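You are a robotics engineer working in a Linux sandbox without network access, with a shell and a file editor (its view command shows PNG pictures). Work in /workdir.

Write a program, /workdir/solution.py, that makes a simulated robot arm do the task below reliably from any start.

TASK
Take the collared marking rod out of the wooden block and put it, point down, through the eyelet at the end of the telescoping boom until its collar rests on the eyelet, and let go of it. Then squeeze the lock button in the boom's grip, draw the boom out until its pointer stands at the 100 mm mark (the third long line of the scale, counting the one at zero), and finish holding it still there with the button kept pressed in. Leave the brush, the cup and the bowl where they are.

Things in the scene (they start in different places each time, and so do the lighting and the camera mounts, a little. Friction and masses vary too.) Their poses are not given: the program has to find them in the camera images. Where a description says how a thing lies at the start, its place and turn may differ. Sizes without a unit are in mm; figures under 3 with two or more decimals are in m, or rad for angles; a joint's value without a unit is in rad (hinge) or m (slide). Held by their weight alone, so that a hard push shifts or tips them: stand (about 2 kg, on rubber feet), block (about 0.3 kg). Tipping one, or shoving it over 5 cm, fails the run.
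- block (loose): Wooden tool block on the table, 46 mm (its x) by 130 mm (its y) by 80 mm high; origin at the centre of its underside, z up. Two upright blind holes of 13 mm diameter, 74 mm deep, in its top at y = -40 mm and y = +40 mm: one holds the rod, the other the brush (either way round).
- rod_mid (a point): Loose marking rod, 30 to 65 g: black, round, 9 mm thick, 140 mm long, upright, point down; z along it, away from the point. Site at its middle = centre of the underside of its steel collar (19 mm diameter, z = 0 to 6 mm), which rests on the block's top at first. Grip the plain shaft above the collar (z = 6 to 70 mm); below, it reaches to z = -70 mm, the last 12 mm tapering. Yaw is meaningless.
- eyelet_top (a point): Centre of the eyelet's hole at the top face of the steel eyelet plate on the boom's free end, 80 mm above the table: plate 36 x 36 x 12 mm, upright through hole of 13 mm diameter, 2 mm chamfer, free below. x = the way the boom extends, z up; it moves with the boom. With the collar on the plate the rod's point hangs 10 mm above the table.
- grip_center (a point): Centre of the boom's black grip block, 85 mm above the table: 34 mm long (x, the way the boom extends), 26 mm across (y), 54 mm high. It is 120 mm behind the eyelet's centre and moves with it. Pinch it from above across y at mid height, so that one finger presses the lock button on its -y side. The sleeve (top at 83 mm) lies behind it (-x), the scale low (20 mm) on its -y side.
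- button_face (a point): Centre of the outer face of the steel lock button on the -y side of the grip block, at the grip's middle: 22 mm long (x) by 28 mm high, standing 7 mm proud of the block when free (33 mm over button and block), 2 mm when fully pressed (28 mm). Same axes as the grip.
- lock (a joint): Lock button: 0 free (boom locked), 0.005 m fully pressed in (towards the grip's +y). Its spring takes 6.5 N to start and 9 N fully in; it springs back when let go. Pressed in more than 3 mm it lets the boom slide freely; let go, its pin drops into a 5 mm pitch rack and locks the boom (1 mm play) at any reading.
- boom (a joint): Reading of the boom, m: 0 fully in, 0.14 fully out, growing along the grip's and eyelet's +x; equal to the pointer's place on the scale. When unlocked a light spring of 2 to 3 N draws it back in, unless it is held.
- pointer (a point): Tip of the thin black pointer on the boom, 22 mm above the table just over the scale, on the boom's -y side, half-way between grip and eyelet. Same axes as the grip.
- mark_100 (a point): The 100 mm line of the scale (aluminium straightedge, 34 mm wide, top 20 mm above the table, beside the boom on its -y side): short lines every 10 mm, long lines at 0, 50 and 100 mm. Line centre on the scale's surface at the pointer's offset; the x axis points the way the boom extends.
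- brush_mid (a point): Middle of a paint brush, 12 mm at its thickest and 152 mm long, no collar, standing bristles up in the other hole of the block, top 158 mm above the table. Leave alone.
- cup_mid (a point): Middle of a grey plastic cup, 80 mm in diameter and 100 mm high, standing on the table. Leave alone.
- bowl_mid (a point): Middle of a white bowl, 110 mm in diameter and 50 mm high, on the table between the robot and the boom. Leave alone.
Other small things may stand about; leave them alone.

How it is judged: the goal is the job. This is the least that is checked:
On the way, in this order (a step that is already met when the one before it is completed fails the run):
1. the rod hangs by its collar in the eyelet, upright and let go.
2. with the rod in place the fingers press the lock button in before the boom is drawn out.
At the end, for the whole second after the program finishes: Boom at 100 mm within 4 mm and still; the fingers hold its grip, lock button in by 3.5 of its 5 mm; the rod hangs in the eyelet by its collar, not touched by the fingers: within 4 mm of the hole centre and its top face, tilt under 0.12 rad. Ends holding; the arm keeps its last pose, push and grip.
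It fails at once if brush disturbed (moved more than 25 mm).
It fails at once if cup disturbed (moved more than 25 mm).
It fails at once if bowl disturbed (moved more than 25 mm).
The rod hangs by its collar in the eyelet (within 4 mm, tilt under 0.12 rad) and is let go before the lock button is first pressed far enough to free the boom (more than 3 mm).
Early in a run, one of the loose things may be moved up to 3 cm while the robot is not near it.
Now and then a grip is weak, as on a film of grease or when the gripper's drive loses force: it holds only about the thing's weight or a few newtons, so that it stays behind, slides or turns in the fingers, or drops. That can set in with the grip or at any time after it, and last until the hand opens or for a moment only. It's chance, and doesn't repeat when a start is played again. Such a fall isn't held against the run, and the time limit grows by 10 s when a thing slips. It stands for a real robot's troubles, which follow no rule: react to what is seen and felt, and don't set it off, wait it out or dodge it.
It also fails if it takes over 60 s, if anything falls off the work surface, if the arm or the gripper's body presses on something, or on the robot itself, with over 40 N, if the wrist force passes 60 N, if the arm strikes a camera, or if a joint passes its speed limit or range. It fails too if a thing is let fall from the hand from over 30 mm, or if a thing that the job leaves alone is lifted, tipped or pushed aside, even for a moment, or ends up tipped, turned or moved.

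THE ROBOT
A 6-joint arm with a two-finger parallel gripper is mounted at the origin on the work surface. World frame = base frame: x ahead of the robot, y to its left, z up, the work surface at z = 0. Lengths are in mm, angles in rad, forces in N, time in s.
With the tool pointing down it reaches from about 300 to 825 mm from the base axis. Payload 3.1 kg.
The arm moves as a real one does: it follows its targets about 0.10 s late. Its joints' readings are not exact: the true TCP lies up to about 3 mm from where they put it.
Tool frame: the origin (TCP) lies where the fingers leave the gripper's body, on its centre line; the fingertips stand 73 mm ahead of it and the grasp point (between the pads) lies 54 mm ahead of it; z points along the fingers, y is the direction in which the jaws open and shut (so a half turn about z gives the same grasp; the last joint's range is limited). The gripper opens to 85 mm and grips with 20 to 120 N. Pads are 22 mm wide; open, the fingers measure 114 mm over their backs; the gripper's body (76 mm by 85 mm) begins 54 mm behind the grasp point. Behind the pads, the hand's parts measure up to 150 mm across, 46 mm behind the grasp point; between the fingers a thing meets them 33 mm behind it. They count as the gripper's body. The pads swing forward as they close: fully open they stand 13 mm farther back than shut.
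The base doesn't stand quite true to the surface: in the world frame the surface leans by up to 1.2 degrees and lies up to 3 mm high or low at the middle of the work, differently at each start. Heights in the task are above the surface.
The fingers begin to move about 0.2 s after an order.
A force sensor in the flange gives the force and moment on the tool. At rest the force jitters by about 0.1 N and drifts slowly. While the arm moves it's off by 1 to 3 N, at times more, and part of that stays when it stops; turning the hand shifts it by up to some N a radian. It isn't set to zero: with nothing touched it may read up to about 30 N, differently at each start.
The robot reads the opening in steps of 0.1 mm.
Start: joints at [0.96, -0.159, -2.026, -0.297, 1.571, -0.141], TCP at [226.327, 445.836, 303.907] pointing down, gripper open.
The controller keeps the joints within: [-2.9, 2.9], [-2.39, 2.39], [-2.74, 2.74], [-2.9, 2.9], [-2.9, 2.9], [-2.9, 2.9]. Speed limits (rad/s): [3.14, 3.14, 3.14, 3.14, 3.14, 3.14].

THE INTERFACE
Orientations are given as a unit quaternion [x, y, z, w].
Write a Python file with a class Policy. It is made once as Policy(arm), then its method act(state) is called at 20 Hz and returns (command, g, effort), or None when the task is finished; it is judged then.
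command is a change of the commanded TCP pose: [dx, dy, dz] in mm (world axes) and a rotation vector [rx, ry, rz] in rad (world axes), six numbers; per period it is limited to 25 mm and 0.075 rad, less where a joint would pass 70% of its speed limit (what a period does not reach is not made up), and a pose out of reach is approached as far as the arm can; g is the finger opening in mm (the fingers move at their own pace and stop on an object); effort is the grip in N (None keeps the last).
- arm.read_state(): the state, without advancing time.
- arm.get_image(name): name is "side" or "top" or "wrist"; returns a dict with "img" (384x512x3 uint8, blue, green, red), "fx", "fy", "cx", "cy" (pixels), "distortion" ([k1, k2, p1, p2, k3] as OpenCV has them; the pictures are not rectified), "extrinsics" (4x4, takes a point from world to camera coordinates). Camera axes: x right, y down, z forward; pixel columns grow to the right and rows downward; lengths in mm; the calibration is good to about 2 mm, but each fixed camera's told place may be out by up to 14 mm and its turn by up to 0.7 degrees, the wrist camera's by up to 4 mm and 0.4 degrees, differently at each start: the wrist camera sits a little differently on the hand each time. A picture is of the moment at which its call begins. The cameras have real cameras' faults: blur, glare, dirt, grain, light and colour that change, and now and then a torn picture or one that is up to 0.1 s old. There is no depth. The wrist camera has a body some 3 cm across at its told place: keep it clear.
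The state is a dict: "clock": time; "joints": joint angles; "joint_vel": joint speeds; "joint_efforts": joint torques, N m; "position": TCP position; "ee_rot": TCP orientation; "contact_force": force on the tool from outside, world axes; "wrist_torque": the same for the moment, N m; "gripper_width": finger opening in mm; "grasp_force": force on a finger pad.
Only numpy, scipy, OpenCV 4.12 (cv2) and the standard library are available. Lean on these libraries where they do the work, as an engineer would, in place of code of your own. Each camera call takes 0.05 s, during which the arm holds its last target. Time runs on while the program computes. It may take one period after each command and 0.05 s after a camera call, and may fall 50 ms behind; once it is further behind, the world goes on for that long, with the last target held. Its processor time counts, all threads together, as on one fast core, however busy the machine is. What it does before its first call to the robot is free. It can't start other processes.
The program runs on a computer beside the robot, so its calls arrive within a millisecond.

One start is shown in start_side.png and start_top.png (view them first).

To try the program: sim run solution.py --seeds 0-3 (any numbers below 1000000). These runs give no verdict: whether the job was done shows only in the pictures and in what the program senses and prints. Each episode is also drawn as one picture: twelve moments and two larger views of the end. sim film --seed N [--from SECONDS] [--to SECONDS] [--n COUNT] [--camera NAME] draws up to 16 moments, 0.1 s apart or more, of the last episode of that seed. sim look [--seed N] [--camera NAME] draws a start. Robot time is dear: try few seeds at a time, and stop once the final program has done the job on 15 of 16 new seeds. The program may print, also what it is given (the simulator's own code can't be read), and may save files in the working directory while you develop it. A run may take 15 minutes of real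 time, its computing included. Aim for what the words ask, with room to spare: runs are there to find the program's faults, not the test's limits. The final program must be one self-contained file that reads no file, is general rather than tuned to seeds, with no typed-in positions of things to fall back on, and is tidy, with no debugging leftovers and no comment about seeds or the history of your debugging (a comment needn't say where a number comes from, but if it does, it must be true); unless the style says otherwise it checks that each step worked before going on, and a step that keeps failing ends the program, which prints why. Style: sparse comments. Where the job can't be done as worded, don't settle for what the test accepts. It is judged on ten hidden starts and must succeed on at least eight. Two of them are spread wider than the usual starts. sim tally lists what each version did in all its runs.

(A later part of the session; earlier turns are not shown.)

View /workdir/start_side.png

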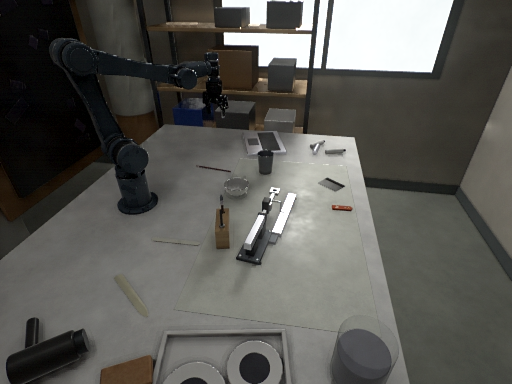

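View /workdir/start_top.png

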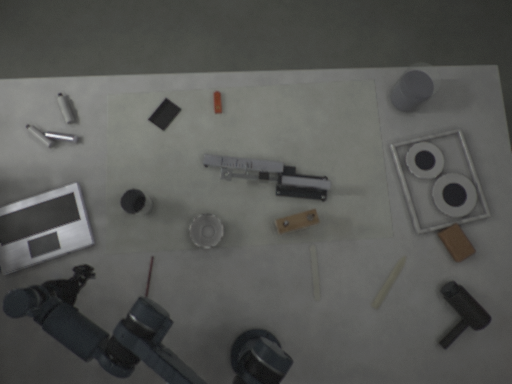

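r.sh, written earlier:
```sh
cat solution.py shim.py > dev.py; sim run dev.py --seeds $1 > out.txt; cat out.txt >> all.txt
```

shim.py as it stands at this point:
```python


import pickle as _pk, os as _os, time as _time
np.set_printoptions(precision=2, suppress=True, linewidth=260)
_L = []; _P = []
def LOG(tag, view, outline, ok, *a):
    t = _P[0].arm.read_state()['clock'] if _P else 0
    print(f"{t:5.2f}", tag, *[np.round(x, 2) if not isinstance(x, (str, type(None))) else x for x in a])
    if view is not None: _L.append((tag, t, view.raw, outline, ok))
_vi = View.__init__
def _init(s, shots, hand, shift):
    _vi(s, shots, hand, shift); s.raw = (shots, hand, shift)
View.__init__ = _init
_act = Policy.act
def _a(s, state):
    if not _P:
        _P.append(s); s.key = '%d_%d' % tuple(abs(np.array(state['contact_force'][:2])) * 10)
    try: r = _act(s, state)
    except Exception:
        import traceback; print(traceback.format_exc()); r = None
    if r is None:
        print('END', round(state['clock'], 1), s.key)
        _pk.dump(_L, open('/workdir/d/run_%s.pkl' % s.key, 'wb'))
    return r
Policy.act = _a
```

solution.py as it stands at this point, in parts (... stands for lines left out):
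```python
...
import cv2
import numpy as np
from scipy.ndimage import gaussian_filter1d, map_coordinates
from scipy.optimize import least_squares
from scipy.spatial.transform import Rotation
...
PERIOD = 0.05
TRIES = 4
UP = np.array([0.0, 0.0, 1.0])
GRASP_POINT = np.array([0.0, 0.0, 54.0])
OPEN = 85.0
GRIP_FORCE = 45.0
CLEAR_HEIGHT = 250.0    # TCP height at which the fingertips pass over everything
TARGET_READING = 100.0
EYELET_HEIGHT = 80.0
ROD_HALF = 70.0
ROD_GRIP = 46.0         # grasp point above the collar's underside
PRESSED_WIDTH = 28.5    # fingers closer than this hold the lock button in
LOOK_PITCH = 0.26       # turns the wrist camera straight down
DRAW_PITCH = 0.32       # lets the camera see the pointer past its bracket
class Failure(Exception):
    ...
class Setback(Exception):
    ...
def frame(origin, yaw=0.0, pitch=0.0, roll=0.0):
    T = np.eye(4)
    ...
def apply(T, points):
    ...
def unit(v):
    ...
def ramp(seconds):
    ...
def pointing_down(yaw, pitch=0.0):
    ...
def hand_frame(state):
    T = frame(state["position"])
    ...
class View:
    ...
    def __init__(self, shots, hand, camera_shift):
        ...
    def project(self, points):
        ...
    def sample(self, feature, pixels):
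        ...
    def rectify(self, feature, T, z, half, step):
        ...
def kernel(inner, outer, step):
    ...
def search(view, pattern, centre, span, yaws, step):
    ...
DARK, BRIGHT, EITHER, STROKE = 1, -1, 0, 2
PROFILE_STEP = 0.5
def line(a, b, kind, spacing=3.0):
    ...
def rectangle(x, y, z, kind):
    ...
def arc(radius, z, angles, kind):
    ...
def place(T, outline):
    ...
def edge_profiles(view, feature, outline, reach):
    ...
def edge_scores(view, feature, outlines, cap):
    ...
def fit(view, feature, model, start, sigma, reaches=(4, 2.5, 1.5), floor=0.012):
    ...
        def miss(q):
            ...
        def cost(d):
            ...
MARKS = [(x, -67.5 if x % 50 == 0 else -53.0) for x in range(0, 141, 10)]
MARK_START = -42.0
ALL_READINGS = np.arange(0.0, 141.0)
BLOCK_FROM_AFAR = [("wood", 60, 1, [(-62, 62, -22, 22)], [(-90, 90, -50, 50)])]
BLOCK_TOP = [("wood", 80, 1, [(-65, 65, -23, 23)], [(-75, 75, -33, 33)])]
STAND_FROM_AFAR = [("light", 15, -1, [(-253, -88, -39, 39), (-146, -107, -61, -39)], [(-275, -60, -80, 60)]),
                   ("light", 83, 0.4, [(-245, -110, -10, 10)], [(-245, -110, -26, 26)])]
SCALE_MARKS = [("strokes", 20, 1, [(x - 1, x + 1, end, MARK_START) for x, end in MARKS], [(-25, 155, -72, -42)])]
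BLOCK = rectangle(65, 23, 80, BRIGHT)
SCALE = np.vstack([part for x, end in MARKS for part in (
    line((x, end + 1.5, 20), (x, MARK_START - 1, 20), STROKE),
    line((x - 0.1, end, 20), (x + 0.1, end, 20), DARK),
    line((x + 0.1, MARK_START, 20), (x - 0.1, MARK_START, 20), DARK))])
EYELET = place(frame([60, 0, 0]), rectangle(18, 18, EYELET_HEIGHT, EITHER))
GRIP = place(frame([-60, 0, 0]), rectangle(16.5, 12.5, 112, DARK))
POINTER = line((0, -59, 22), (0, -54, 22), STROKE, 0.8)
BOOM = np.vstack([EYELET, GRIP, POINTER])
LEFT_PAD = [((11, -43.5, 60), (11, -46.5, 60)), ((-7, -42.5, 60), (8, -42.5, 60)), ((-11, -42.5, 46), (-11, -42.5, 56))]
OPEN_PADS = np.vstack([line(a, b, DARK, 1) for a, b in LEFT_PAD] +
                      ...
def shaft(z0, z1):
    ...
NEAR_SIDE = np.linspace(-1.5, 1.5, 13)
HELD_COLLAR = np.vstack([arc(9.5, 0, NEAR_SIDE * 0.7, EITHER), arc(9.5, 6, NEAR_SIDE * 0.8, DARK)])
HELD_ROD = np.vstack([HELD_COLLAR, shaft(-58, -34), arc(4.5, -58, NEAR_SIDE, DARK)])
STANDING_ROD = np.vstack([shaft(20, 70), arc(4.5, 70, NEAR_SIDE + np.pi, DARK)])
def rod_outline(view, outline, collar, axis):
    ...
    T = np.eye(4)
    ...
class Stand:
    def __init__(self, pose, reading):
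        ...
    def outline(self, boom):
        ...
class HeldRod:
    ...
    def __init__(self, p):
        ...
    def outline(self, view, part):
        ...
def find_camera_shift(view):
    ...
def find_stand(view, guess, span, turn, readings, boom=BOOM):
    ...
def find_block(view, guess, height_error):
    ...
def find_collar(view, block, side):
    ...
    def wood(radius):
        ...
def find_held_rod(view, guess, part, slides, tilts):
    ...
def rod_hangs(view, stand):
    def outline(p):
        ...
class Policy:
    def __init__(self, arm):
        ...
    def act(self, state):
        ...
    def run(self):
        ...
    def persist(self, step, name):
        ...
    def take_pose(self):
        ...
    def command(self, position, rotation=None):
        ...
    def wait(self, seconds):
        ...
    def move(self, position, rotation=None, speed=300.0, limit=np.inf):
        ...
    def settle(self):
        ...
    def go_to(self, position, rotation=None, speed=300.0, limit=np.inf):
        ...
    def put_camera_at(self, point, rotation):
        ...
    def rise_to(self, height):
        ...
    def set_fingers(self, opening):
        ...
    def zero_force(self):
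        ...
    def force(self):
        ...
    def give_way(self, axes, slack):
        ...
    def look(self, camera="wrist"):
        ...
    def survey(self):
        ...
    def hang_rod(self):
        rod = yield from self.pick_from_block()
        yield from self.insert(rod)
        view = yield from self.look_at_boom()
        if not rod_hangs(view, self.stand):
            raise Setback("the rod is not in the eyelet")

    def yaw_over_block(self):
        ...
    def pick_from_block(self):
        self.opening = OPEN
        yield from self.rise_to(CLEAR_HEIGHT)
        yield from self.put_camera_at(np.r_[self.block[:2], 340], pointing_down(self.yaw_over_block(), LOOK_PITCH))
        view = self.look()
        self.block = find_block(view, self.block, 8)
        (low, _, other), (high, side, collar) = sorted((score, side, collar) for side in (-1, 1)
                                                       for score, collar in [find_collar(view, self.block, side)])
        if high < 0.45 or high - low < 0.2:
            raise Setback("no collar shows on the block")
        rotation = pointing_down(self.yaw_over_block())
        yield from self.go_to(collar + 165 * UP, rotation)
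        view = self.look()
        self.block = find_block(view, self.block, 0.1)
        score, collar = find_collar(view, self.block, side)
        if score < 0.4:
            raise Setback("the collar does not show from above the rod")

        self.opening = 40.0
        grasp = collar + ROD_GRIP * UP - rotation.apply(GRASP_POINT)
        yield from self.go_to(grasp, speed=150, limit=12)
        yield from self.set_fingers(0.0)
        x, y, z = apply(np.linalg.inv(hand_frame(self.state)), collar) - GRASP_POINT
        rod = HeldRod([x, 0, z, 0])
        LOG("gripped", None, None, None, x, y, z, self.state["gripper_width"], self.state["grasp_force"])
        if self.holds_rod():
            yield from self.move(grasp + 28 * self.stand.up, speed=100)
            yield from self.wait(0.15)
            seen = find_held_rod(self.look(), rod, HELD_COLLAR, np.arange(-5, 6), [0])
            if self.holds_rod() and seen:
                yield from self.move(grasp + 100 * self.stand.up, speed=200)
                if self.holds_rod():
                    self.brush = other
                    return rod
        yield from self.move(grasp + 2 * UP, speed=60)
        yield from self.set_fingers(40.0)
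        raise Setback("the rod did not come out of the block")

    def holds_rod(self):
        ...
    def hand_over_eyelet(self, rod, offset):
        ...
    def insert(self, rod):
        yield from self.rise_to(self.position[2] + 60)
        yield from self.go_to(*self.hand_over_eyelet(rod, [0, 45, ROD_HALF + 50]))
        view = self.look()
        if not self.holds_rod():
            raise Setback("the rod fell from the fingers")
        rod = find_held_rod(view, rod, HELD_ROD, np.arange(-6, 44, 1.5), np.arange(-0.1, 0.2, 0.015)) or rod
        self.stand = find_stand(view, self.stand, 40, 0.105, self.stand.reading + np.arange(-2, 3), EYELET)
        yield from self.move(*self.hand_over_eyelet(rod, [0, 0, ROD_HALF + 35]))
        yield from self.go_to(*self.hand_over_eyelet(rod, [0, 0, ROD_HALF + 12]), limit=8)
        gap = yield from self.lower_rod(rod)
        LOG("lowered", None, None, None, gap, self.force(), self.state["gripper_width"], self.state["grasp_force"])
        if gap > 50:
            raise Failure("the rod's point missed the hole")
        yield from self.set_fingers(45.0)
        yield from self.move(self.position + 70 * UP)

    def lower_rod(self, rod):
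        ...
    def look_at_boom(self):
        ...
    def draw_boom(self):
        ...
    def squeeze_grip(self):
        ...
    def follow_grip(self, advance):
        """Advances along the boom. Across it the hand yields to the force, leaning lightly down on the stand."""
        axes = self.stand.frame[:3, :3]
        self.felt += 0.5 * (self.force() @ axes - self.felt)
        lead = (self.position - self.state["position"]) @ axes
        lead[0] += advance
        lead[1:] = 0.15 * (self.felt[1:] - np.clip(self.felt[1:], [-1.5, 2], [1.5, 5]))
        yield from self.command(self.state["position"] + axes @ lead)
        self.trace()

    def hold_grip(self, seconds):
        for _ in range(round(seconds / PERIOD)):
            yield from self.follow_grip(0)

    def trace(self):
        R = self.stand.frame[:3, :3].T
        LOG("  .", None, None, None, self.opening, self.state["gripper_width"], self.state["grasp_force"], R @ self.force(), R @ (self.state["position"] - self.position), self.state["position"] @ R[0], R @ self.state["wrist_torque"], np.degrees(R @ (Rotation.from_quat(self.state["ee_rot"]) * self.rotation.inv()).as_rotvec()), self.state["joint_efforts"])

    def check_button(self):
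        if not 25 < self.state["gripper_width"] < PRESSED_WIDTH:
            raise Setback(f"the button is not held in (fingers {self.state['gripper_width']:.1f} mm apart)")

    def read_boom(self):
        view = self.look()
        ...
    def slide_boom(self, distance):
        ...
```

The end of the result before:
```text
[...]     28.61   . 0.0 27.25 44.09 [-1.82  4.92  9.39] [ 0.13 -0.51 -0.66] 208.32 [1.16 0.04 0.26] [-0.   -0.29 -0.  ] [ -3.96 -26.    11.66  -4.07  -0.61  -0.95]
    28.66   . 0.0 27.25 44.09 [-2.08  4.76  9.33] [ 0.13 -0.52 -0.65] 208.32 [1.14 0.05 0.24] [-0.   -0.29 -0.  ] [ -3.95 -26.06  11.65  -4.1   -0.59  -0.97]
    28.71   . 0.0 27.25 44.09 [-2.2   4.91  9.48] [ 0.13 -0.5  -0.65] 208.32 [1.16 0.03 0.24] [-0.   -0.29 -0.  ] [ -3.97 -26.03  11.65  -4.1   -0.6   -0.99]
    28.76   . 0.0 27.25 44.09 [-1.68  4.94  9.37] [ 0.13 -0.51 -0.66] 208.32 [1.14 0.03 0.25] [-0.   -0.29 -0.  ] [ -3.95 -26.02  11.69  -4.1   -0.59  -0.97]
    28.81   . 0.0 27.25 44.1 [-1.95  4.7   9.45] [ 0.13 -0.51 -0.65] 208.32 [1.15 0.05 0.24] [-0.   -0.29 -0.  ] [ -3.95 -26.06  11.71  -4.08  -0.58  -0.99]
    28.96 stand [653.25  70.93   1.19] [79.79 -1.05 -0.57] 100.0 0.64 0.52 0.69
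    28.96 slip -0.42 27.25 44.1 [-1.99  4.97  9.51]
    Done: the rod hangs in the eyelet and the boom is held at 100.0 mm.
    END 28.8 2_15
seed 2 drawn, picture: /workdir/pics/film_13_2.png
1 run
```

```bash
cd /workdir; python3 - <<'E'
s=open('solution.py').read()
def rep(a,b):
    global s
    assert s.count(a)==1,a
    s=s.replace(a,b)
a=s.index("    def trace(self)");b=s.index("    def check_button")
s=s[:a]+s[b:]
rep("        self.trace()\n","")
rep("0.15 * (self.felt","0.2 * (self.felt")
rep('''        rod = yield from self.pick_from_block()
        yield from self.insert(rod)
''','''        if not self.holds_rod():
            self.rod = yield from self.pick_from_block()
        yield from self.insert(self.rod)
''')
rep('''            raise Failure("the rod's point missed the hole")''','''            yield from self.move(self.position + 30 * UP)
            raise Setback("the rod's point missed the hole")''')
rep("        yield from self.rise_to(self.position[2] + 60)\n","")
rep('''                    self.brush = other
''','''                    yield from self.move(grasp + 160 * UP)
''')
open('solution.py','w').write(s)
s=open('shim.py').read()
s=s.replace("    try: r = _act","""    w, f = state['gripper_width'], state['grasp_force']
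    if s.opening == 0 and hasattr(s, '_w') and (s._f > 25) and (abs(w - s._w) > .6 or f < s._f - 8): print('%5.2f  !! w %.1f->%.1f f %.0f->%.0f' % (state['clock'], s._w, w, s._f, f), state['position'].round())
    s._w, s._f = w, f
    try: r = _act""")
open('shim.py','w').write(s)
E
bash r.sh 4-11; cat out.txt | cut -c1-130
```

```text
seed 4: stopped at 60.00 s: out of time (60.0 s, 1.38 s of it while the program computed)
  peaks (forces smoothed over 0.04 s; joint_speed as a share of its limit): {'wrist_N': 25.36, 'joint_speed': 0.27}
  printed:
     4.38 shift [-1.39 -0.2  -2.54] 0.89
     4.72 stand [645.74 -83.54  -1.23] [80.43 -0.02 -0.01] 29.06 0.96 0.89 0.75
     6.72 block [ 432.69 -218.89    1.54    1.38] 0.99
     6.72 collar 0.88 [ 0.2 -0.7] 1.0
     6.72 collar 0.02 [ 4.12 -1.17] 0.29
     8.37 block [ 432.51 -219.14    1.53    1.38] 0.96
     8.37 collar 0.87 [ 0.19 -1.06] 1.0
    10.02 gripped -1.79 -0.45 46.3 7.62 44.84
    10.77 held [-1.8  -0.13 41.42] 2.39 0.18 0.96
    14.43 held [-1.77  0.07 44.14] -0.09 0.17 0.76
    14.48 stand [644.72 -83.59   1.5 ] [80.17  0.07  0.3 ] 28.64 0.89 0.92 0.0
    19.83 lowered -1.05 [-2.17  0.74  7.69] 7.62 45.46
    23.03 stand [645.57 -83.46   0.  ] [80.32  0.09  0.13] 29.33 0.93 0.86 0.81
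    23.08 hangs [-0.62 -1.17] 0.79
    26.38 stand [645.44 -83.71   2.2 ] [80.22  0.09  0.29] 24.58 0.89 0.52 0.7
    26.38 slip 1.14 27.38 43.82 [-1.79 -2.6   7.39]
    29.53 stand [645.72 -83.75   1.47] [80.29 -0.09  0.37] 101.63 0.66 0.58 0.85
    29.53 slip 1.19 27.25 45.29 [-2.5   1.32  5.31]
    31.18 stand [645.83 -83.73   1.12] [80.35 -0.22  0.33] 102.05 0.67 0.59 0.66
    31.18 slip 1.21 27.25 45.18 [-1.72 -0.98  4.98]
    32.78 stand [645.86 -83.73   1.04] [80.36 -0.27  0.33] 101.99 0.66 0.53 0.67
    32.78 slip 1.2 27.25 45.22 [-2.07  0.12  5.04]
    34.38 stand [645.87 -83.76   0.99] [80.37 -0.29  0.33] 101.99 0.66 0.53 0.67
    34.38 slip 1.2 27.25 45.22 [-2.62 -0.43  6.09]
    35.98 stand [645.87 -83.78   1.  ] [80.37 -0.29  0.32] 101.95 0.66 0.53 0.67
    35.98 slip 1.2 27.25 45.22 [-2.59  0.37  6.03]
    35.9 s, drawing the boom out: the boom does not come to rest at the mark
    38.88 stand [643.81 -83.19   0.78] [80.57  0.27  0.27] 99.76 0.92 0.87 0.75
    38.88 hangs [-1.91  0.3 ] 0.72
    42.22 stand [644.1  -83.08   2.33] [80.54  0.12  0.43] 93.62 0.72 0.58 0.77
    42.22 slip 1.52 27.25 44.15 [-2.06  0.61  8.11]
    43.88 stand [644.22 -82.98   1.9 ] [80.54 -0.02  0.42] 93.44 0.71 0.59 0.75
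    43.88 slip 1.5 27.25 44.13 [-1.29  3.79  8.28]
    45.38 stand [644.21 -83.01   1.77] [80.56 -0.08  0.41] 96.66 0.66 0.51 0.72
    45.38 slip 1.52 27.25 44.92 [-1.16  2.37  9.39]
    46.98 stand [644.21 -82.99   1.68] [80.56 -0.14  0.4 ] 97.04 0.66 0.52 0.66
    46.98 slip 1.51 27.25 45.31 [-1.57  2.19 10.99]
    48.63 stand [644.31 -82.99   1.5 ] [80.58 -0.2   0.38] 97.01 0.64 0.52 0.7
    48.63 slip 1.52 27.25 45.34 [-1.74  2.91 10.5 ]
    50.28 stand [644.32 -82.98   1.48] [80.57 -0.2   0.39] 96.93 0.64 0.52 0.72
    50.28 slip 1.53 27.25 45.36 [-1.88  5.44 10.75]
    50.2 s, drawing the boom out: the boom does not come to rest at the mark
    53.38 stand [643.38 -82.91   1.37] [80.75  0.55  0.31] 94.53 0.93 0.84 0.82
    53.38 hangs [-1.94 -0.78] 0.77
    56.73 stand [643.43 -82.63   2.46] [80.56  0.3   0.42] 89.75 0.69 0.54 0.77
    56.73 slip -0.9 27.38 43.74 [-2.86  2.76  9.91]
    58.43 stand [643.52 -82.58   2.12] [80.58  0.14  0.43] 96.69 0.66 0.61 0.76
    58.43 slip -0.82 27.25 44.93 [-2.94  5.06 10.98]
seed 5: ran (31.31 s, 0.76 s of it while the program computed)
  peaks (forces smoothed over 0.04 s; joint_speed as a share of its limit): {'wrist_N': 22.72, 'joint_speed': 0.25}
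  printed:
     4.05 shift [-3.13 -1.08 -1.06] 0.89
     4.42 stand [606.42   8.26  -0.12] [79.73 -0.3  -0.18] 19.13 0.94 0.95 0.93
     6.27 block [425.79 -63.16  -3.17   1.58] 0.98
     6.27 collar 0.19 [-1.94 -1.95] 0.46
     6.27 collar 0.88 [-0.04  0.74] 0.88
     7.67 block [425.38 -64.15  -3.19   1.58] 0.87
     7.67 collar 0.89 [ 0.52 -0.67] 0.83
     9.57 gripped 0.24 -0.27 46.21 7.62 44.66
    10.32 held [ 0.22 -0.32 44.45] -0.91 0.13 0.62
    13.53 held [ 0.23 -0.1  46.67] -1.22 0.17 0.62
    13.60 stand [579.37  20.03   1.07] [79.5  -0.4  -0.19] 17.48 0.92 0.83 0.96
    18.75 lowered -2.8 [-0.96  0.1   5.67] 7.62 45.22
    22.35 stand [580.24  19.98   0.52] [79.57 -0.7  -0.14] 19.44 0.94 0.85 0.85
    22.35 hangs [-0.62 -1.  ] 0.91
    25.66 stand [580.74  19.8    0.7 ] [79.28 -1.13 -0.11] 19.78 0.73 0.49 0.8
    25.66 slip 0.04 27.25 43.86 [-1.33  1.27  5.82]
    29.31 stand [580.25  20.2   -0.29] [79.32 -1.35 -0.17] 99.35 0.63 0.51 0.81
    29.31 slip -0.07 27.25 46.01 [-2.37  6.5  10.9 ]
    30.01 stand [580.27  20.22  -0.44] [79.32 -1.41 -0.19] 99.42 0.62 0.52 0.8
    30.01 slip -0.06 27.25 46.01 [-2.12  6.55 10.77]
    Done: the rod hangs in the eyelet and the boom is held at 99.4 mm.
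    END 29.8 8_57
seed 6: ran (31.82 s, 0.72 s of it while the program computed)
  peaks (forces smoothed over 0.04 s; joint_speed as a share of its limit): {'wrist_N': 25.53, 'joint_speed': 0.28}
  printed:
     4.65 shift [-0.42 -1.36  3.39] 0.89
     4.92 stand [596.9  -66.96   0.78] [84.96  0.13  0.5 ] 14.38 0.93 0.92 0.7
     6.97 block [ 386.65 -225.31    2.19    1.28] 0.95
     6.97 collar 0.91 [-0.23 -0.73] 0.92
     6.97 collar 0.05 [ 3.13 -1.72] 0.42
     7.97 block [ 386.56 -225.51    2.16    1.28] 0.98
     7.97 collar 0.9 [-0.25 -0.92] 1.0
     9.78 gripped 0.13 -0.12 46.21 7.62 44.78
    10.53 held [ 0.11  0.37 44.69] 0.6 0.13 0.81
    14.32 held [ 0.1   0.14 45.48] 0.35 0.19 0.96
    14.43 stand [595.5  -66.48   2.96] [84.67 -0.02  0.13] 15.43 0.91 0.88 0.77
    19.78 lowered -2.09 [-0.51 -2.46  7.63] 7.62 45.39
    22.76 stand [596.77 -66.98   1.42] [84.97  0.07  0.56] 14.58 1.0 0.9 0.75
    22.76 hangs [0.17 0.58] 0.53
    26.06 stand [597.83 -67.09   1.06] [85.02 -0.32  0.68] 11.61 0.77 0.61 0.75
    26.06 slip 0.67 27.25 45.81 [-2.1   3.73  6.86]
    29.82 stand [597.68 -67.13   1.08] [84.96 -0.27  0.77] 100.02 0.67 0.57 0.77
    29.82 slip 0.71 27.25 47.3 [-3.51  1.79  5.57]
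    30.48 stand [597.76 -67.11   0.95] [84.97 -0.28  0.74] 100.0 0.71 0.6 0.74
    30.48 slip 0.72 27.25 47.3 [-3.38  2.02  5.63]
    Done: the rod hangs in the eyelet and the boom is held at 100.0 mm.
    END 30.3 22_68
seed 7: ran (31.04 s, 0.84 s of it while the program computed)
  peaks (forces smoothed over 0.04 s; joint_speed as a share of its limit): {'wrist_N': 24.01, 'joint_speed': 0.32}
  printed:
     3.95 shift [-0.5   0.97  1.54] 0.89
     4.27 stand [604.8   14.8    2.94] [85.09 -0.21 -0.56] 29.18 0.99 0.93 0.81
     6.42 block [ 429.38 -103.47   -3.84    1.77] 1.0
     6.42 collar 0.86 [ 0.15 -0.68] 1.0
     6.42 collar 0.06 [2.97 3.45] 0.25
     7.47 block [ 429.32 -103.76   -3.84    1.77] 0.98
     7.47 collar 0.85 [ 0.53 -1.09] 0.88
     9.37 gripped 0.25 -0.22 46.2 7.62 44.7
    10.12 held [ 0.21 -0.1  42.51] 2.51 0.19 0.92
    13.73 held [ 0.22  0.1  43.88] 1.52 0.18 0.75
    13.82 stand [604.1   15.03   3.25] [84.68 -0.43 -0.39] 28.12 0.8 0.81 0.76
    18.87 lowered 0.49 [-1.77  0.15  7.4 ] 7.62 45.49
    22.43 stand [605.06  15.24   1.68] [84.99 -0.64 -0.89] 29.21 0.93 0.92 0.79
    22.43 hangs [-0.85 -2.  ] 0.51
    25.73 stand [605.03  15.67   2.95] [84.46 -0.85 -0.97] 24.73 0.79 0.49 0.7
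    25.73 slip -1.15 27.25 44.22 [-1.87  2.77  7.42]
    29.04 stand [605.22  15.39   3.52] [84.9  -0.79 -0.6 ] 100.39 0.7 0.49 0.65
    29.04 slip -1.03 27.25 46.45 [-2.58 -0.76  6.7 ]
    29.74 stand [605.14  15.35   3.84] [84.89 -0.65 -0.55] 100.29 0.68 0.5 0.67
    29.74 slip -1.1 27.25 46.45 [-2.53 -0.95  6.71]
    Done: the rod hangs in the eyelet and the boom is held at 100.3 mm.
    END 29.5 14_47
seed 8: ran (31.49 s, 0.64 s of it while the program computed)
  peaks (forces smoothed over 0.04 s; joint_speed as a share of its limit): {'wrist_N': 25.25, 'joint_speed': 0.33}
  printed:
     3.79 shift [0.7  1.31 1.47] 0.89
     4.08 stand [602.93  60.5   -1.19] [102.88   0.01   0.03] 9.58 0.94 0.93 0.81
     6.03 block [ 436.17 -123.29   -0.9     1.49] 0.98
     6.03 collar 0.14 [ 3.18 -2.14] 0.33
     6.03 collar 0.97 [-0.18  0.68] 1.0
     7.42 block [ 435.68 -124.06   -0.94    1.49] 0.97
     7.42 collar 0.98 [-0.19 -0.36] 1.0
     9.12 gripped 1.85 -0.02 46.02 7.62 44.63
     9.88 held [ 1.83  0.22 43.15] 1.44 0.2 1.0
    11.57  !! w 7.6->7.9 f 44->35 [448. -68. 335.]
    11.62  !! w 7.9->8.8 f 35->7 [453. -60. 333.]
    13.12 held [ 1.85  0.32 49.04] 7.48 0.16 0.8
    13.22 stand [602.36  59.95   1.33] [103.13  -0.06   0.63] 10.81 0.88 0.85 0.94
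    18.82 lowered -6.33 [-0.65  0.32  1.1 ] 8.75 5.3
    22.38 stand [602.82  60.57  -1.36] [102.87  -0.21   0.23] 9.64 0.94 0.83 0.92
    22.38 hangs [0.66 1.25] 0.55
    25.63 stand [603.77  60.17  -0.2 ] [102.88  -0.25   0.2 ] 8.9 0.73 0.55 0.75
    25.63 slip -2.33 27.25 43.67 [-1.25  1.37  8.26]
    29.48 stand [603.18  60.07  -0.6 ] [102.93  -0.36   0.27] 100.18 0.72 0.53 0.72
    29.48 slip -2.31 27.25 45.19 [-2.27  4.61 11.17]
    30.19 stand [603.18  60.1   -0.76] [102.93  -0.43   0.26] 100.25 0.72 0.54 0.73
    30.19 slip -2.29 27.25 45.19 [-2.39  4.61 11.05]
    Done: the rod hangs in the eyelet and the boom is held at 100.3 mm.
    END 30.0 2_2
seed 9: stopped at 60.00 s: out of time (60.0 s, 1.62 s of it while the program computed)
  peaks (forces smoothed over 0.04 s; joint_speed as a share of its limit): {'wrist_N': 21.84, 'joint_speed': 0.32}
  printed:
     4.67 shift [-0.39 -1.74  1.63] 0.89
     5.03 stand [642.02  54.51  -2.03] [102.93  -0.03   0.38] 54.86 0.97 0.92 0.77
     7.22 block [436.06 -25.31  -1.38   1.82] 1.0
     7.22 collar 0.19 [-3.56 -1.34] 0.46
     7.22 collar 0.95 [-0.14  0.83] 1.0
     8.57 block [436.21 -26.03  -1.45   1.82] 0.97
     8.57 collar 0.94 [ 0.44 -0.33] 1.0
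    10.22 gripped 0.06 -0.22 46.26 7.62 44.74
    10.97 held [ 0.03 -0.42 43.51] -0.77 0.12 0.62
    14.58 held [ 0.04 -0.09 43.35] 0.53 0.18 0.85
    14.67 stand [641.09  54.85  -1.73] [103.19  -0.44   0.04] 56.03 0.87 0.6 0.96
    19.72 lowered -0.89 [-0.24 -2.42  5.79] 7.62 45.1
    22.96 stand [641.54  54.52  -2.34] [102.66  -0.08   0.36] 54.89 0.94 0.92 0.85
    22.96 hangs [0.54 0.75] 1.0
    26.26 stand [641.77  53.83  -1.52] [102.55  -0.08   0.44] 49.7 0.83 0.5 0.82
    26.26 slip 0.63 27.25 43.59 [-2.84  4.07 10.66]
    29.11 stand [641.3   54.03  -2.39] [102.43  -0.15   0.28] 95.72 0.61 0.53 0.82
    29.11 slip 0.57 27.25 43.78 [-2.34 -0.24  7.68]
    30.78 stand [641.37  54.03  -2.53] [102.45  -0.18   0.28] 95.89 0.62 0.53 0.82
    30.78 slip 0.55 27.25 43.9 [-2.06 -0.35  8.51]
    32.43 stand [641.35  54.05  -2.55] [102.43  -0.19   0.26] 95.79 0.62 0.51 0.82
    32.43 slip 0.56 27.25 43.95 [-2.57 -0.98  7.25]
    34.08 stand [641.36  54.05  -2.57] [102.44  -0.2    0.26] 95.85 0.61 0.52 0.82
    34.08 slip 0.55 27.25 44.0 [-1.97 -0.11  8.34]
    35.75 stand [641.37  54.05  -2.57] [102.45  -0.21   0.27] 95.87 0.6 0.53 0.82
    35.75 slip 0.56 27.25 44.02 [-2.18  0.08  7.72]
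    35.7 s, drawing the boom out: the boom does not come to rest at the mark
    39.01 stand [639.15  54.25  -2.08] [103.17   0.18   0.46] 94.61 0.96 0.93 0.78
    39.01 hangs [-0.33  1.21] 1.0
    42.31 stand [639.93  53.97  -2.35] [102.71  -0.2    0.39] 89.63 0.72 0.51 0.85
    42.31 slip 0.67 27.25 43.8 [-2.46  4.67 10.75]
    44.06 stand [639.9   53.93  -2.17] [102.79  -0.14   0.34] 95.94 0.62 0.53 0.82
    44.06 slip 0.71 27.25 43.76 [-2.67 -1.37  7.43]
    45.66 stand [639.89  53.91  -2.03] [102.79  -0.09   0.35] 95.97 0.63 0.52 0.84
    45.66 slip 0.74 27.25 43.85 [-3.16 -1.72  8.74]
    47.26 stand [639.91  53.88  -1.88] [102.8   -0.05   0.38] 95.99 0.63 0.53 0.83
    47.26 slip 0.73 27.25 43.89 [-2.57 -0.95  7.8 ]
    48.91 stand [639.89  53.86  -1.78] [102.79  -0.02   0.38] 96.0 0.63 0.53 0.83
    48.91 slip 0.75 27.25 43.92 [-2.52 -0.49  8.12]
    50.51 stand [639.89  53.83  -1.68] [102.81   0.02   0.4 ] 96.01 0.61 0.51 0.83
    50.51 slip 0.76 27.25 43.98 [-2.96 -0.61  8.19]
    50.5 s, drawing the boom out: the boom does not come to rest at the mark
    53.68 stand [637.89  54.29  -1.97] [103.3    0.33   0.43] 94.53 0.98 0.9 0.78
    53.68 hangs [-1.64  0.99] 1.0
    57.07 stand [638.3   54.06  -2.29] [102.89  -0.14   0.3 ] 89.69 0.69 0.54 0.84
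    57.07 slip 0.68 27.25 44.09 [-2.08 -2.62  5.27]
    58.87 stand [638.27  54.12  -2.46] [102.91  -0.2    0.26] 96.13 0.6 0.54 0.81
    58.87 slip 0.74 27.25 44.42 [-1.27 -0.94  8.33]
seed 10: ran (32.07 s, 0.72 s of it while the program computed)
  peaks (forces smoothed over 0.04 s; joint_speed as a share of its limit): {'wrist_N': 25.44, 'joint_speed': 0.37}
  printed:
     4.98 shift [ 1.76  2.38 -1.45] 0.89
     5.28 stand [ 556.27 -138.52   -0.16] [82.6  -0.37  0.53] 18.67 0.96 0.77 0.76
     7.28 block [ 350.71 -263.07   -0.23    1.78] 1.0
     7.28 collar 0.94 [ 0.49 -0.6 ] 1.0
     7.28 collar 0.11 [-3.97  2.72] 0.33
     8.32 block [ 350.73 -263.32   -0.25    1.78] 0.99
     8.32 collar 0.95 [ 0.51 -0.96] 1.0
    10.12 gripped 0.18 -0.07 46.19 7.62 44.76
    10.88 held [ 0.18 -0.18 42.14] 1.84 0.17 0.85
    14.48 held [ 0.16 -0.06 43.53] 1.03 0.18 0.98
    14.57 stand [ 555.22 -138.08    0.16] [82.21 -0.43  0.6 ] 18.82 0.83 0.5 0.0
    19.52 lowered 0.9 [-1.28  0.06  6.34] 7.62 45.31
    22.76 stand [ 556.02 -138.21   -0.06] [82.35 -0.44  0.69] 19.74 0.94 0.93 0.82
    22.76 hangs [-0.78 -0.33] 0.66
    26.43 stand [ 556.7  -138.59    0.17] [82.38 -0.69  0.68] 16.43 0.81 0.62 0.79
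    26.43 slip -0.16 27.25 44.91 [-2.58 -3.28  5.03]
    30.07 stand [ 556.91 -138.69   -0.49] [82.51 -0.85  0.77] 99.29 0.64 0.6 0.85
    30.07 slip -0.12 27.25 46.27 [-2.95 -1.58  6.49]
    30.77 stand [ 556.93 -138.68   -0.64] [82.51 -0.91  0.76] 99.36 0.66 0.63 0.83
    30.77 slip -0.1 27.25 46.27 [-2.89 -1.57  6.7 ]
    Done: the rod hangs in the eyelet and the boom is held at 99.4 mm.
    END 30.6 20_89
seed 11: ran (30.8 s, 0.55 s of it while the program computed)
  peaks (forces smoothed over 0.04 s; joint_speed as a share of its limit): {'wrist_N': 25.8, 'joint_speed': 0.29}
  printed:
     4.25 shift [ 2.66 -1.24 -0.55] 0.89
     4.52 stand [572.41 -72.01  -1.19] [78.1   0.25 -0.59] 34.72 0.98 0.93 0.88
     6.37 block [ 413.57 -185.19   -4.4     1.35] 1.0
     6.37 collar 0.87 [ 0.26 -0.37] 0.88
     6.37 collar 0.05 [4.21 0.44] 0.25
     7.67 block [ 413.39 -185.46   -4.39    1.35] 0.99
     7.67 collar 0.85 [-0.03 -0.79] 0.83
     9.32 gripped -0.08 -0.19 46.15 7.62 44.34
    10.07 held [-0.1  -0.09 41.94] 1.8 0.13 0.73
    13.63 held [-0.27  0.35 44.96] 0.05 0.19 0.93
    13.69 stand [571.99 -71.87  -0.37] [78.44 -0.07 -1.36] 35.23 0.84 0.9 0.0
    19.04 lowered -2.86 [-3.54  0.06  7.65] 7.62 45.35
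    22.50 stand [572.99 -72.18  -3.08] [78.38 -0.38 -1.31] 33.98 0.94 0.6 0.85
    22.50 hangs [ 3.47 -0.47] 1.0
    25.75 stand [572.59 -72.18  -1.57] [78.14 -0.02 -1.19] 33.8 0.98 0.59 0.82
    25.75 slip -1.71 27.25 44.27 [-2.76 -1.8   4.49]
    28.85 stand [572.2  -72.02  -1.67] [78.08 -0.01 -1.04] 100.16 0.64 0.58 0.74
    28.85 slip -1.67 27.25 46.03 [-2.35  5.89  2.97]
    29.50 stand [572.31 -72.08  -1.8 ] [78.15 -0.07 -0.99] 100.27 0.64 0.59 0.72
    29.50 slip -1.66 27.25 46.03 [-2.46  5.99  2.86]
    Done: the rod hangs in the eyelet and the boom is held at 100.3 mm.
    END 29.4 40_28
seed 4 drawn, picture: /workdir/pics/film_21_4.png
seed 5 drawn, picture: /workdir/pics/film_21_5.png
seed 6 drawn, picture: /workdir/pics/film_21_6.png
seed 7 drawn, picture: /workdir/pics/film_21_7.png
seed 8 drawn, picture: /workdir/pics/film_21_8.png
seed 9 drawn, picture: /workdir/pics/film_21_9.png
seed 10 drawn, picture: /workdir/pics/film_21_10.png
seed 11 drawn, picture: /workdir/pics/film_21_11.png
8 run
```

```bash
cd /workdir; cat > exp.py <<'E'

def tr(s,goal,tag):
    R=s.stand.frame[:3,:3].T
    print('%.2f'%s.state['clock'],tag,'x-goal %.2f'%(s.state['position']@R[0]-goal),'lead',R@(s.position-s.state['position']),'F',R@s.force(),s.state['joint_efforts'][[0,1,2,5]])
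def draw(self):
    yield from self.squeeze_grip()
    along=self.stand.frame[:3,0]
    goal, speed = self.state["position"] @ along + 100-self.stand.reading, 0.0
    i=0
    while (left := (goal - self.state["position"] @ along)) > 0.3:
        speed = min(speed + 5, 40, 2 + 1.8 * left)
        yield from self.follow_grip(speed * PERIOD)
        i+=1
        if i%4==0: tr(self,goal,'go')
    for i in range(60):
        e=goal - self.state["position"] @ along
        yield from self.follow_grip(0.2*e)
        if i%3==0: tr(self,goal,'servo')
    for i in range(60):
        yield from self.wait(.05)
        if i%4==0: tr(self,goal,'frozen')
    self.read_boom()
Policy.draw_boom=draw
E
cat solution.py exp.py shim.py > dev2.py; sim run dev2.py --seeds 9 | sed -n '/hangs/,$p'
```

```text
    22.84 hangs [0.58 0.7 ] 1.0
    26.09 stand [642.09  53.99  -1.67] [102.38  -0.07   0.35] 50.09 0.84 0.52 0.86
    26.09 slip 0.56 27.25 43.86 [-2.08  0.41  7.58]
    26.34 go x-goal -49.90 lead [7.21 0.   0.52] F [-2.13  0.25  7.72] [  4.32 -27.93   8.34   0.19]
    26.54 go x-goal -47.46 lead [11.27  0.04  0.95] F [-3.01  4.95 14.3 ] [  6.39 -32.14   5.38   1.29]
    26.74 go x-goal -39.78 lead [11.58  0.04  1.11] F [-2.75  1.06  9.53] [  5.68 -33.8    5.49   1.31]
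    26.94 go x-goal -31.93 lead [11.73  0.28  1.46] F [-2.92  2.05 10.65] [  5.95 -33.83   5.67   1.32]
    27.14 go x-goal -23.95 lead [11.75  0.25  1.46] F [-2.91  3.83 12.46] [  6.16 -32.79   5.78   1.34]
    27.34 go x-goal -15.94 lead [11.35  0.32  1.29] F [-2.92  3.53 11.76] [  5.96 -32.76   5.78   1.32]
    27.54 go x-goal -9.51 lead [10.11  0.22  1.35] F [-2.81  4.   12.23] [  5.85 -32.66   5.94   1.33]
    27.74 go x-goal -5.41 lead [9.23 0.29 1.34] F [-3.27  1.93 10.82] [  5.84 -33.11   5.89   1.35]
    27.94 go x-goal -2.97 lead [8.78 0.65 1.56] F [-3.38  3.56 11.44] [  5.99 -32.85   5.85   1.34]
    28.14 go x-goal -1.36 lead [8.39 0.4  1.16] F [-2.78  4.56 11.47] [  5.95 -31.25   5.99   1.32]
    28.34 go x-goal -0.44 lead [8.23 0.49 1.37] F [-3.15  1.9  10.86] [  5.87 -33.21   5.73   1.3 ]
    28.44 servo x-goal -0.09 lead [8.07 0.21 1.26] F [-3.31  2.53 11.58] [  5.93 -31.14   6.51   1.35]
    28.59 servo x-goal 0.15 lead [7.81 0.25 1.29] F [-2.88  2.89 11.5 ] [  5.92 -31.04   7.     1.32]
    28.74 servo x-goal 0.15 lead [7.73 0.26 1.31] F [-2.81  2.93 11.57] [  5.66 -31.08   7.05   1.3 ]
    28.89 servo x-goal 0.14 lead [7.65 0.27 1.29] F [-2.81  2.92 11.42] [  5.44 -31.07   7.03   1.23]
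    29.04 servo x-goal 0.15 lead [7.55 0.26 1.28] F [-2.81  2.88 11.34] [  5.26 -30.99   7.15   1.19]
    29.19 servo x-goal 0.14 lead [7.47 0.25 1.31] F [-2.84  2.78 11.34] [  5.07 -30.78   7.33   1.13]
    29.34 servo x-goal 0.13 lead [7.39 0.3  1.27] F [-2.8   3.03 11.23] [  4.86 -30.87   7.29   1.07]
    29.49 servo x-goal 0.15 lead [7.29 0.29 1.26] F [-2.73  2.87 11.56] [  4.68 -30.87   7.28   1.02]
    29.64 servo x-goal 0.15 lead [7.2  0.29 1.28] F [-2.92  2.72 11.25] [  4.48 -30.94   7.44   0.96]
    29.79 servo x-goal 0.14 lead [7.12 0.27 1.28] F [-2.86  2.93 11.52] [  4.28 -30.69   7.65   0.91]
    29.94 servo x-goal 0.15 lead [7.03 0.3  1.27] F [-2.66  2.85 11.35] [  4.08 -30.84   7.63   0.86]
    30.09 servo x-goal 0.15 lead [6.94 0.28 1.29] F [-2.9   2.85 11.36] [  3.91 -30.77   7.75   0.81]
    30.24 servo x-goal 0.15 lead [6.86 0.28 1.3 ] F [-2.72  2.9  11.46] [  3.7  -30.64   7.93   0.75]
    30.39 servo x-goal 0.13 lead [6.78 0.28 1.27] F [-2.81  2.8  11.26] [  3.5  -30.6    7.96   0.71]
    30.54 servo x-goal 0.15 lead [6.69 0.27 1.25] F [-2.89  2.77 11.27] [  3.34 -30.41   8.18   0.65]
    30.69 servo x-goal 0.14 lead [6.61 0.27 1.26] F [-2.95  3.07 11.44] [  3.12 -30.37   8.24   0.6 ]
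    30.84 servo x-goal 0.14 lead [6.52 0.29 1.3 ] F [-2.72  2.78 11.05] [  2.92 -30.69   8.16   0.53]
    30.99 servo x-goal 0.14 lead [6.43 0.29 1.29] F [-2.87  2.87 11.27] [  2.73 -30.46   8.32   0.48]
    31.14 servo x-goal 0.14 lead [6.35 0.28 1.28] F [-2.8   3.03 11.33] [  2.54 -30.32   8.53   0.42]
    31.29 servo x-goal 0.14 lead [6.27 0.28 1.28] F [-2.92  3.03 11.43] [  2.36 -30.47   8.53   0.37]
    31.44 frozen x-goal 0.14 lead [6.21 0.3  1.27] F [-3.03  3.1  11.42] [  2.2  -30.44   8.57   0.32]
    31.64 frozen x-goal 0.15 lead [6.2  0.29 1.3 ] F [-2.81  3.14 11.48] [  2.21 -30.44   8.58   0.3 ]
    31.84 frozen x-goal 0.14 lead [6.2  0.3  1.27] F [-3.    2.89 11.37] [  2.22 -30.42   8.58   0.31]
    32.04 frozen x-goal 0.14 lead [6.2  0.3  1.29] F [-2.85  2.96 11.74] [  2.2  -30.41   8.57   0.33]
    32.24 frozen x-goal 0.15 lead [6.2  0.3  1.28] F [-2.78  3.   11.37] [  2.23 -30.42   8.59   0.28]
    32.44 frozen x-goal 0.14 lead [6.21 0.3  1.27] F [-2.79  2.86 11.43] [  2.23 -30.42   8.57   0.32]
    32.64 frozen x-goal 0.15 lead [6.19 0.3  1.29] F [-2.6   2.92 11.67] [  2.22 -30.39   8.57   0.33]
    32.84 frozen x-goal 0.14 lead [6.21 0.3  1.29] F [-2.94  3.04 11.31] [  2.22 -30.42   8.57   0.31]
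    33.04 frozen x-goal 0.14 lead [6.21 0.3  1.28] F [-2.56  2.79 11.59] [  2.23 -30.44   8.57   0.31]
    33.24 frozen x-goal 0.14 lead [6.2  0.3  1.27] F [-2.96  2.94 11.37] [  2.24 -30.4    8.59   0.31]
    33.44 frozen x-goal 0.15 lead [6.2  0.3  1.28] F [-2.86  2.9  11.35] [  2.23 -30.42   8.62   0.28]
    33.64 frozen x-goal 0.14 lead [6.2  0.3  1.28] F [-2.92  2.95 11.34] [  2.21 -30.42   8.59   0.32]
    33.84 frozen x-goal 0.14 lead [6.2  0.31 1.27] F [-2.8   2.8  11.43] [  2.23 -30.4    8.57   0.32]
    34.04 frozen x-goal 0.14 lead [6.21 0.3  1.28] F [-3.11  3.   11.23] [  2.23 -30.4    8.55   0.32]
    34.24 frozen x-goal 0.15 lead [6.2  0.3  1.29] F [-3.05  3.25 11.48] [  2.22 -30.41   8.58   0.28]
    34.59 stand [641.79  53.94  -1.74] [102.44  -0.04   0.45] 99.98 0.7 0.49 0.84
    34.59 slip 0.62 27.25 45.31 [-2.91  2.92 11.25]
    Done: the rod hangs in the eyelet and the boom is held at 100.0 mm.
    END 34.4 25_16
seed 9 drawn, picture: /workdir/pics/film_22_9.png
1 run
```

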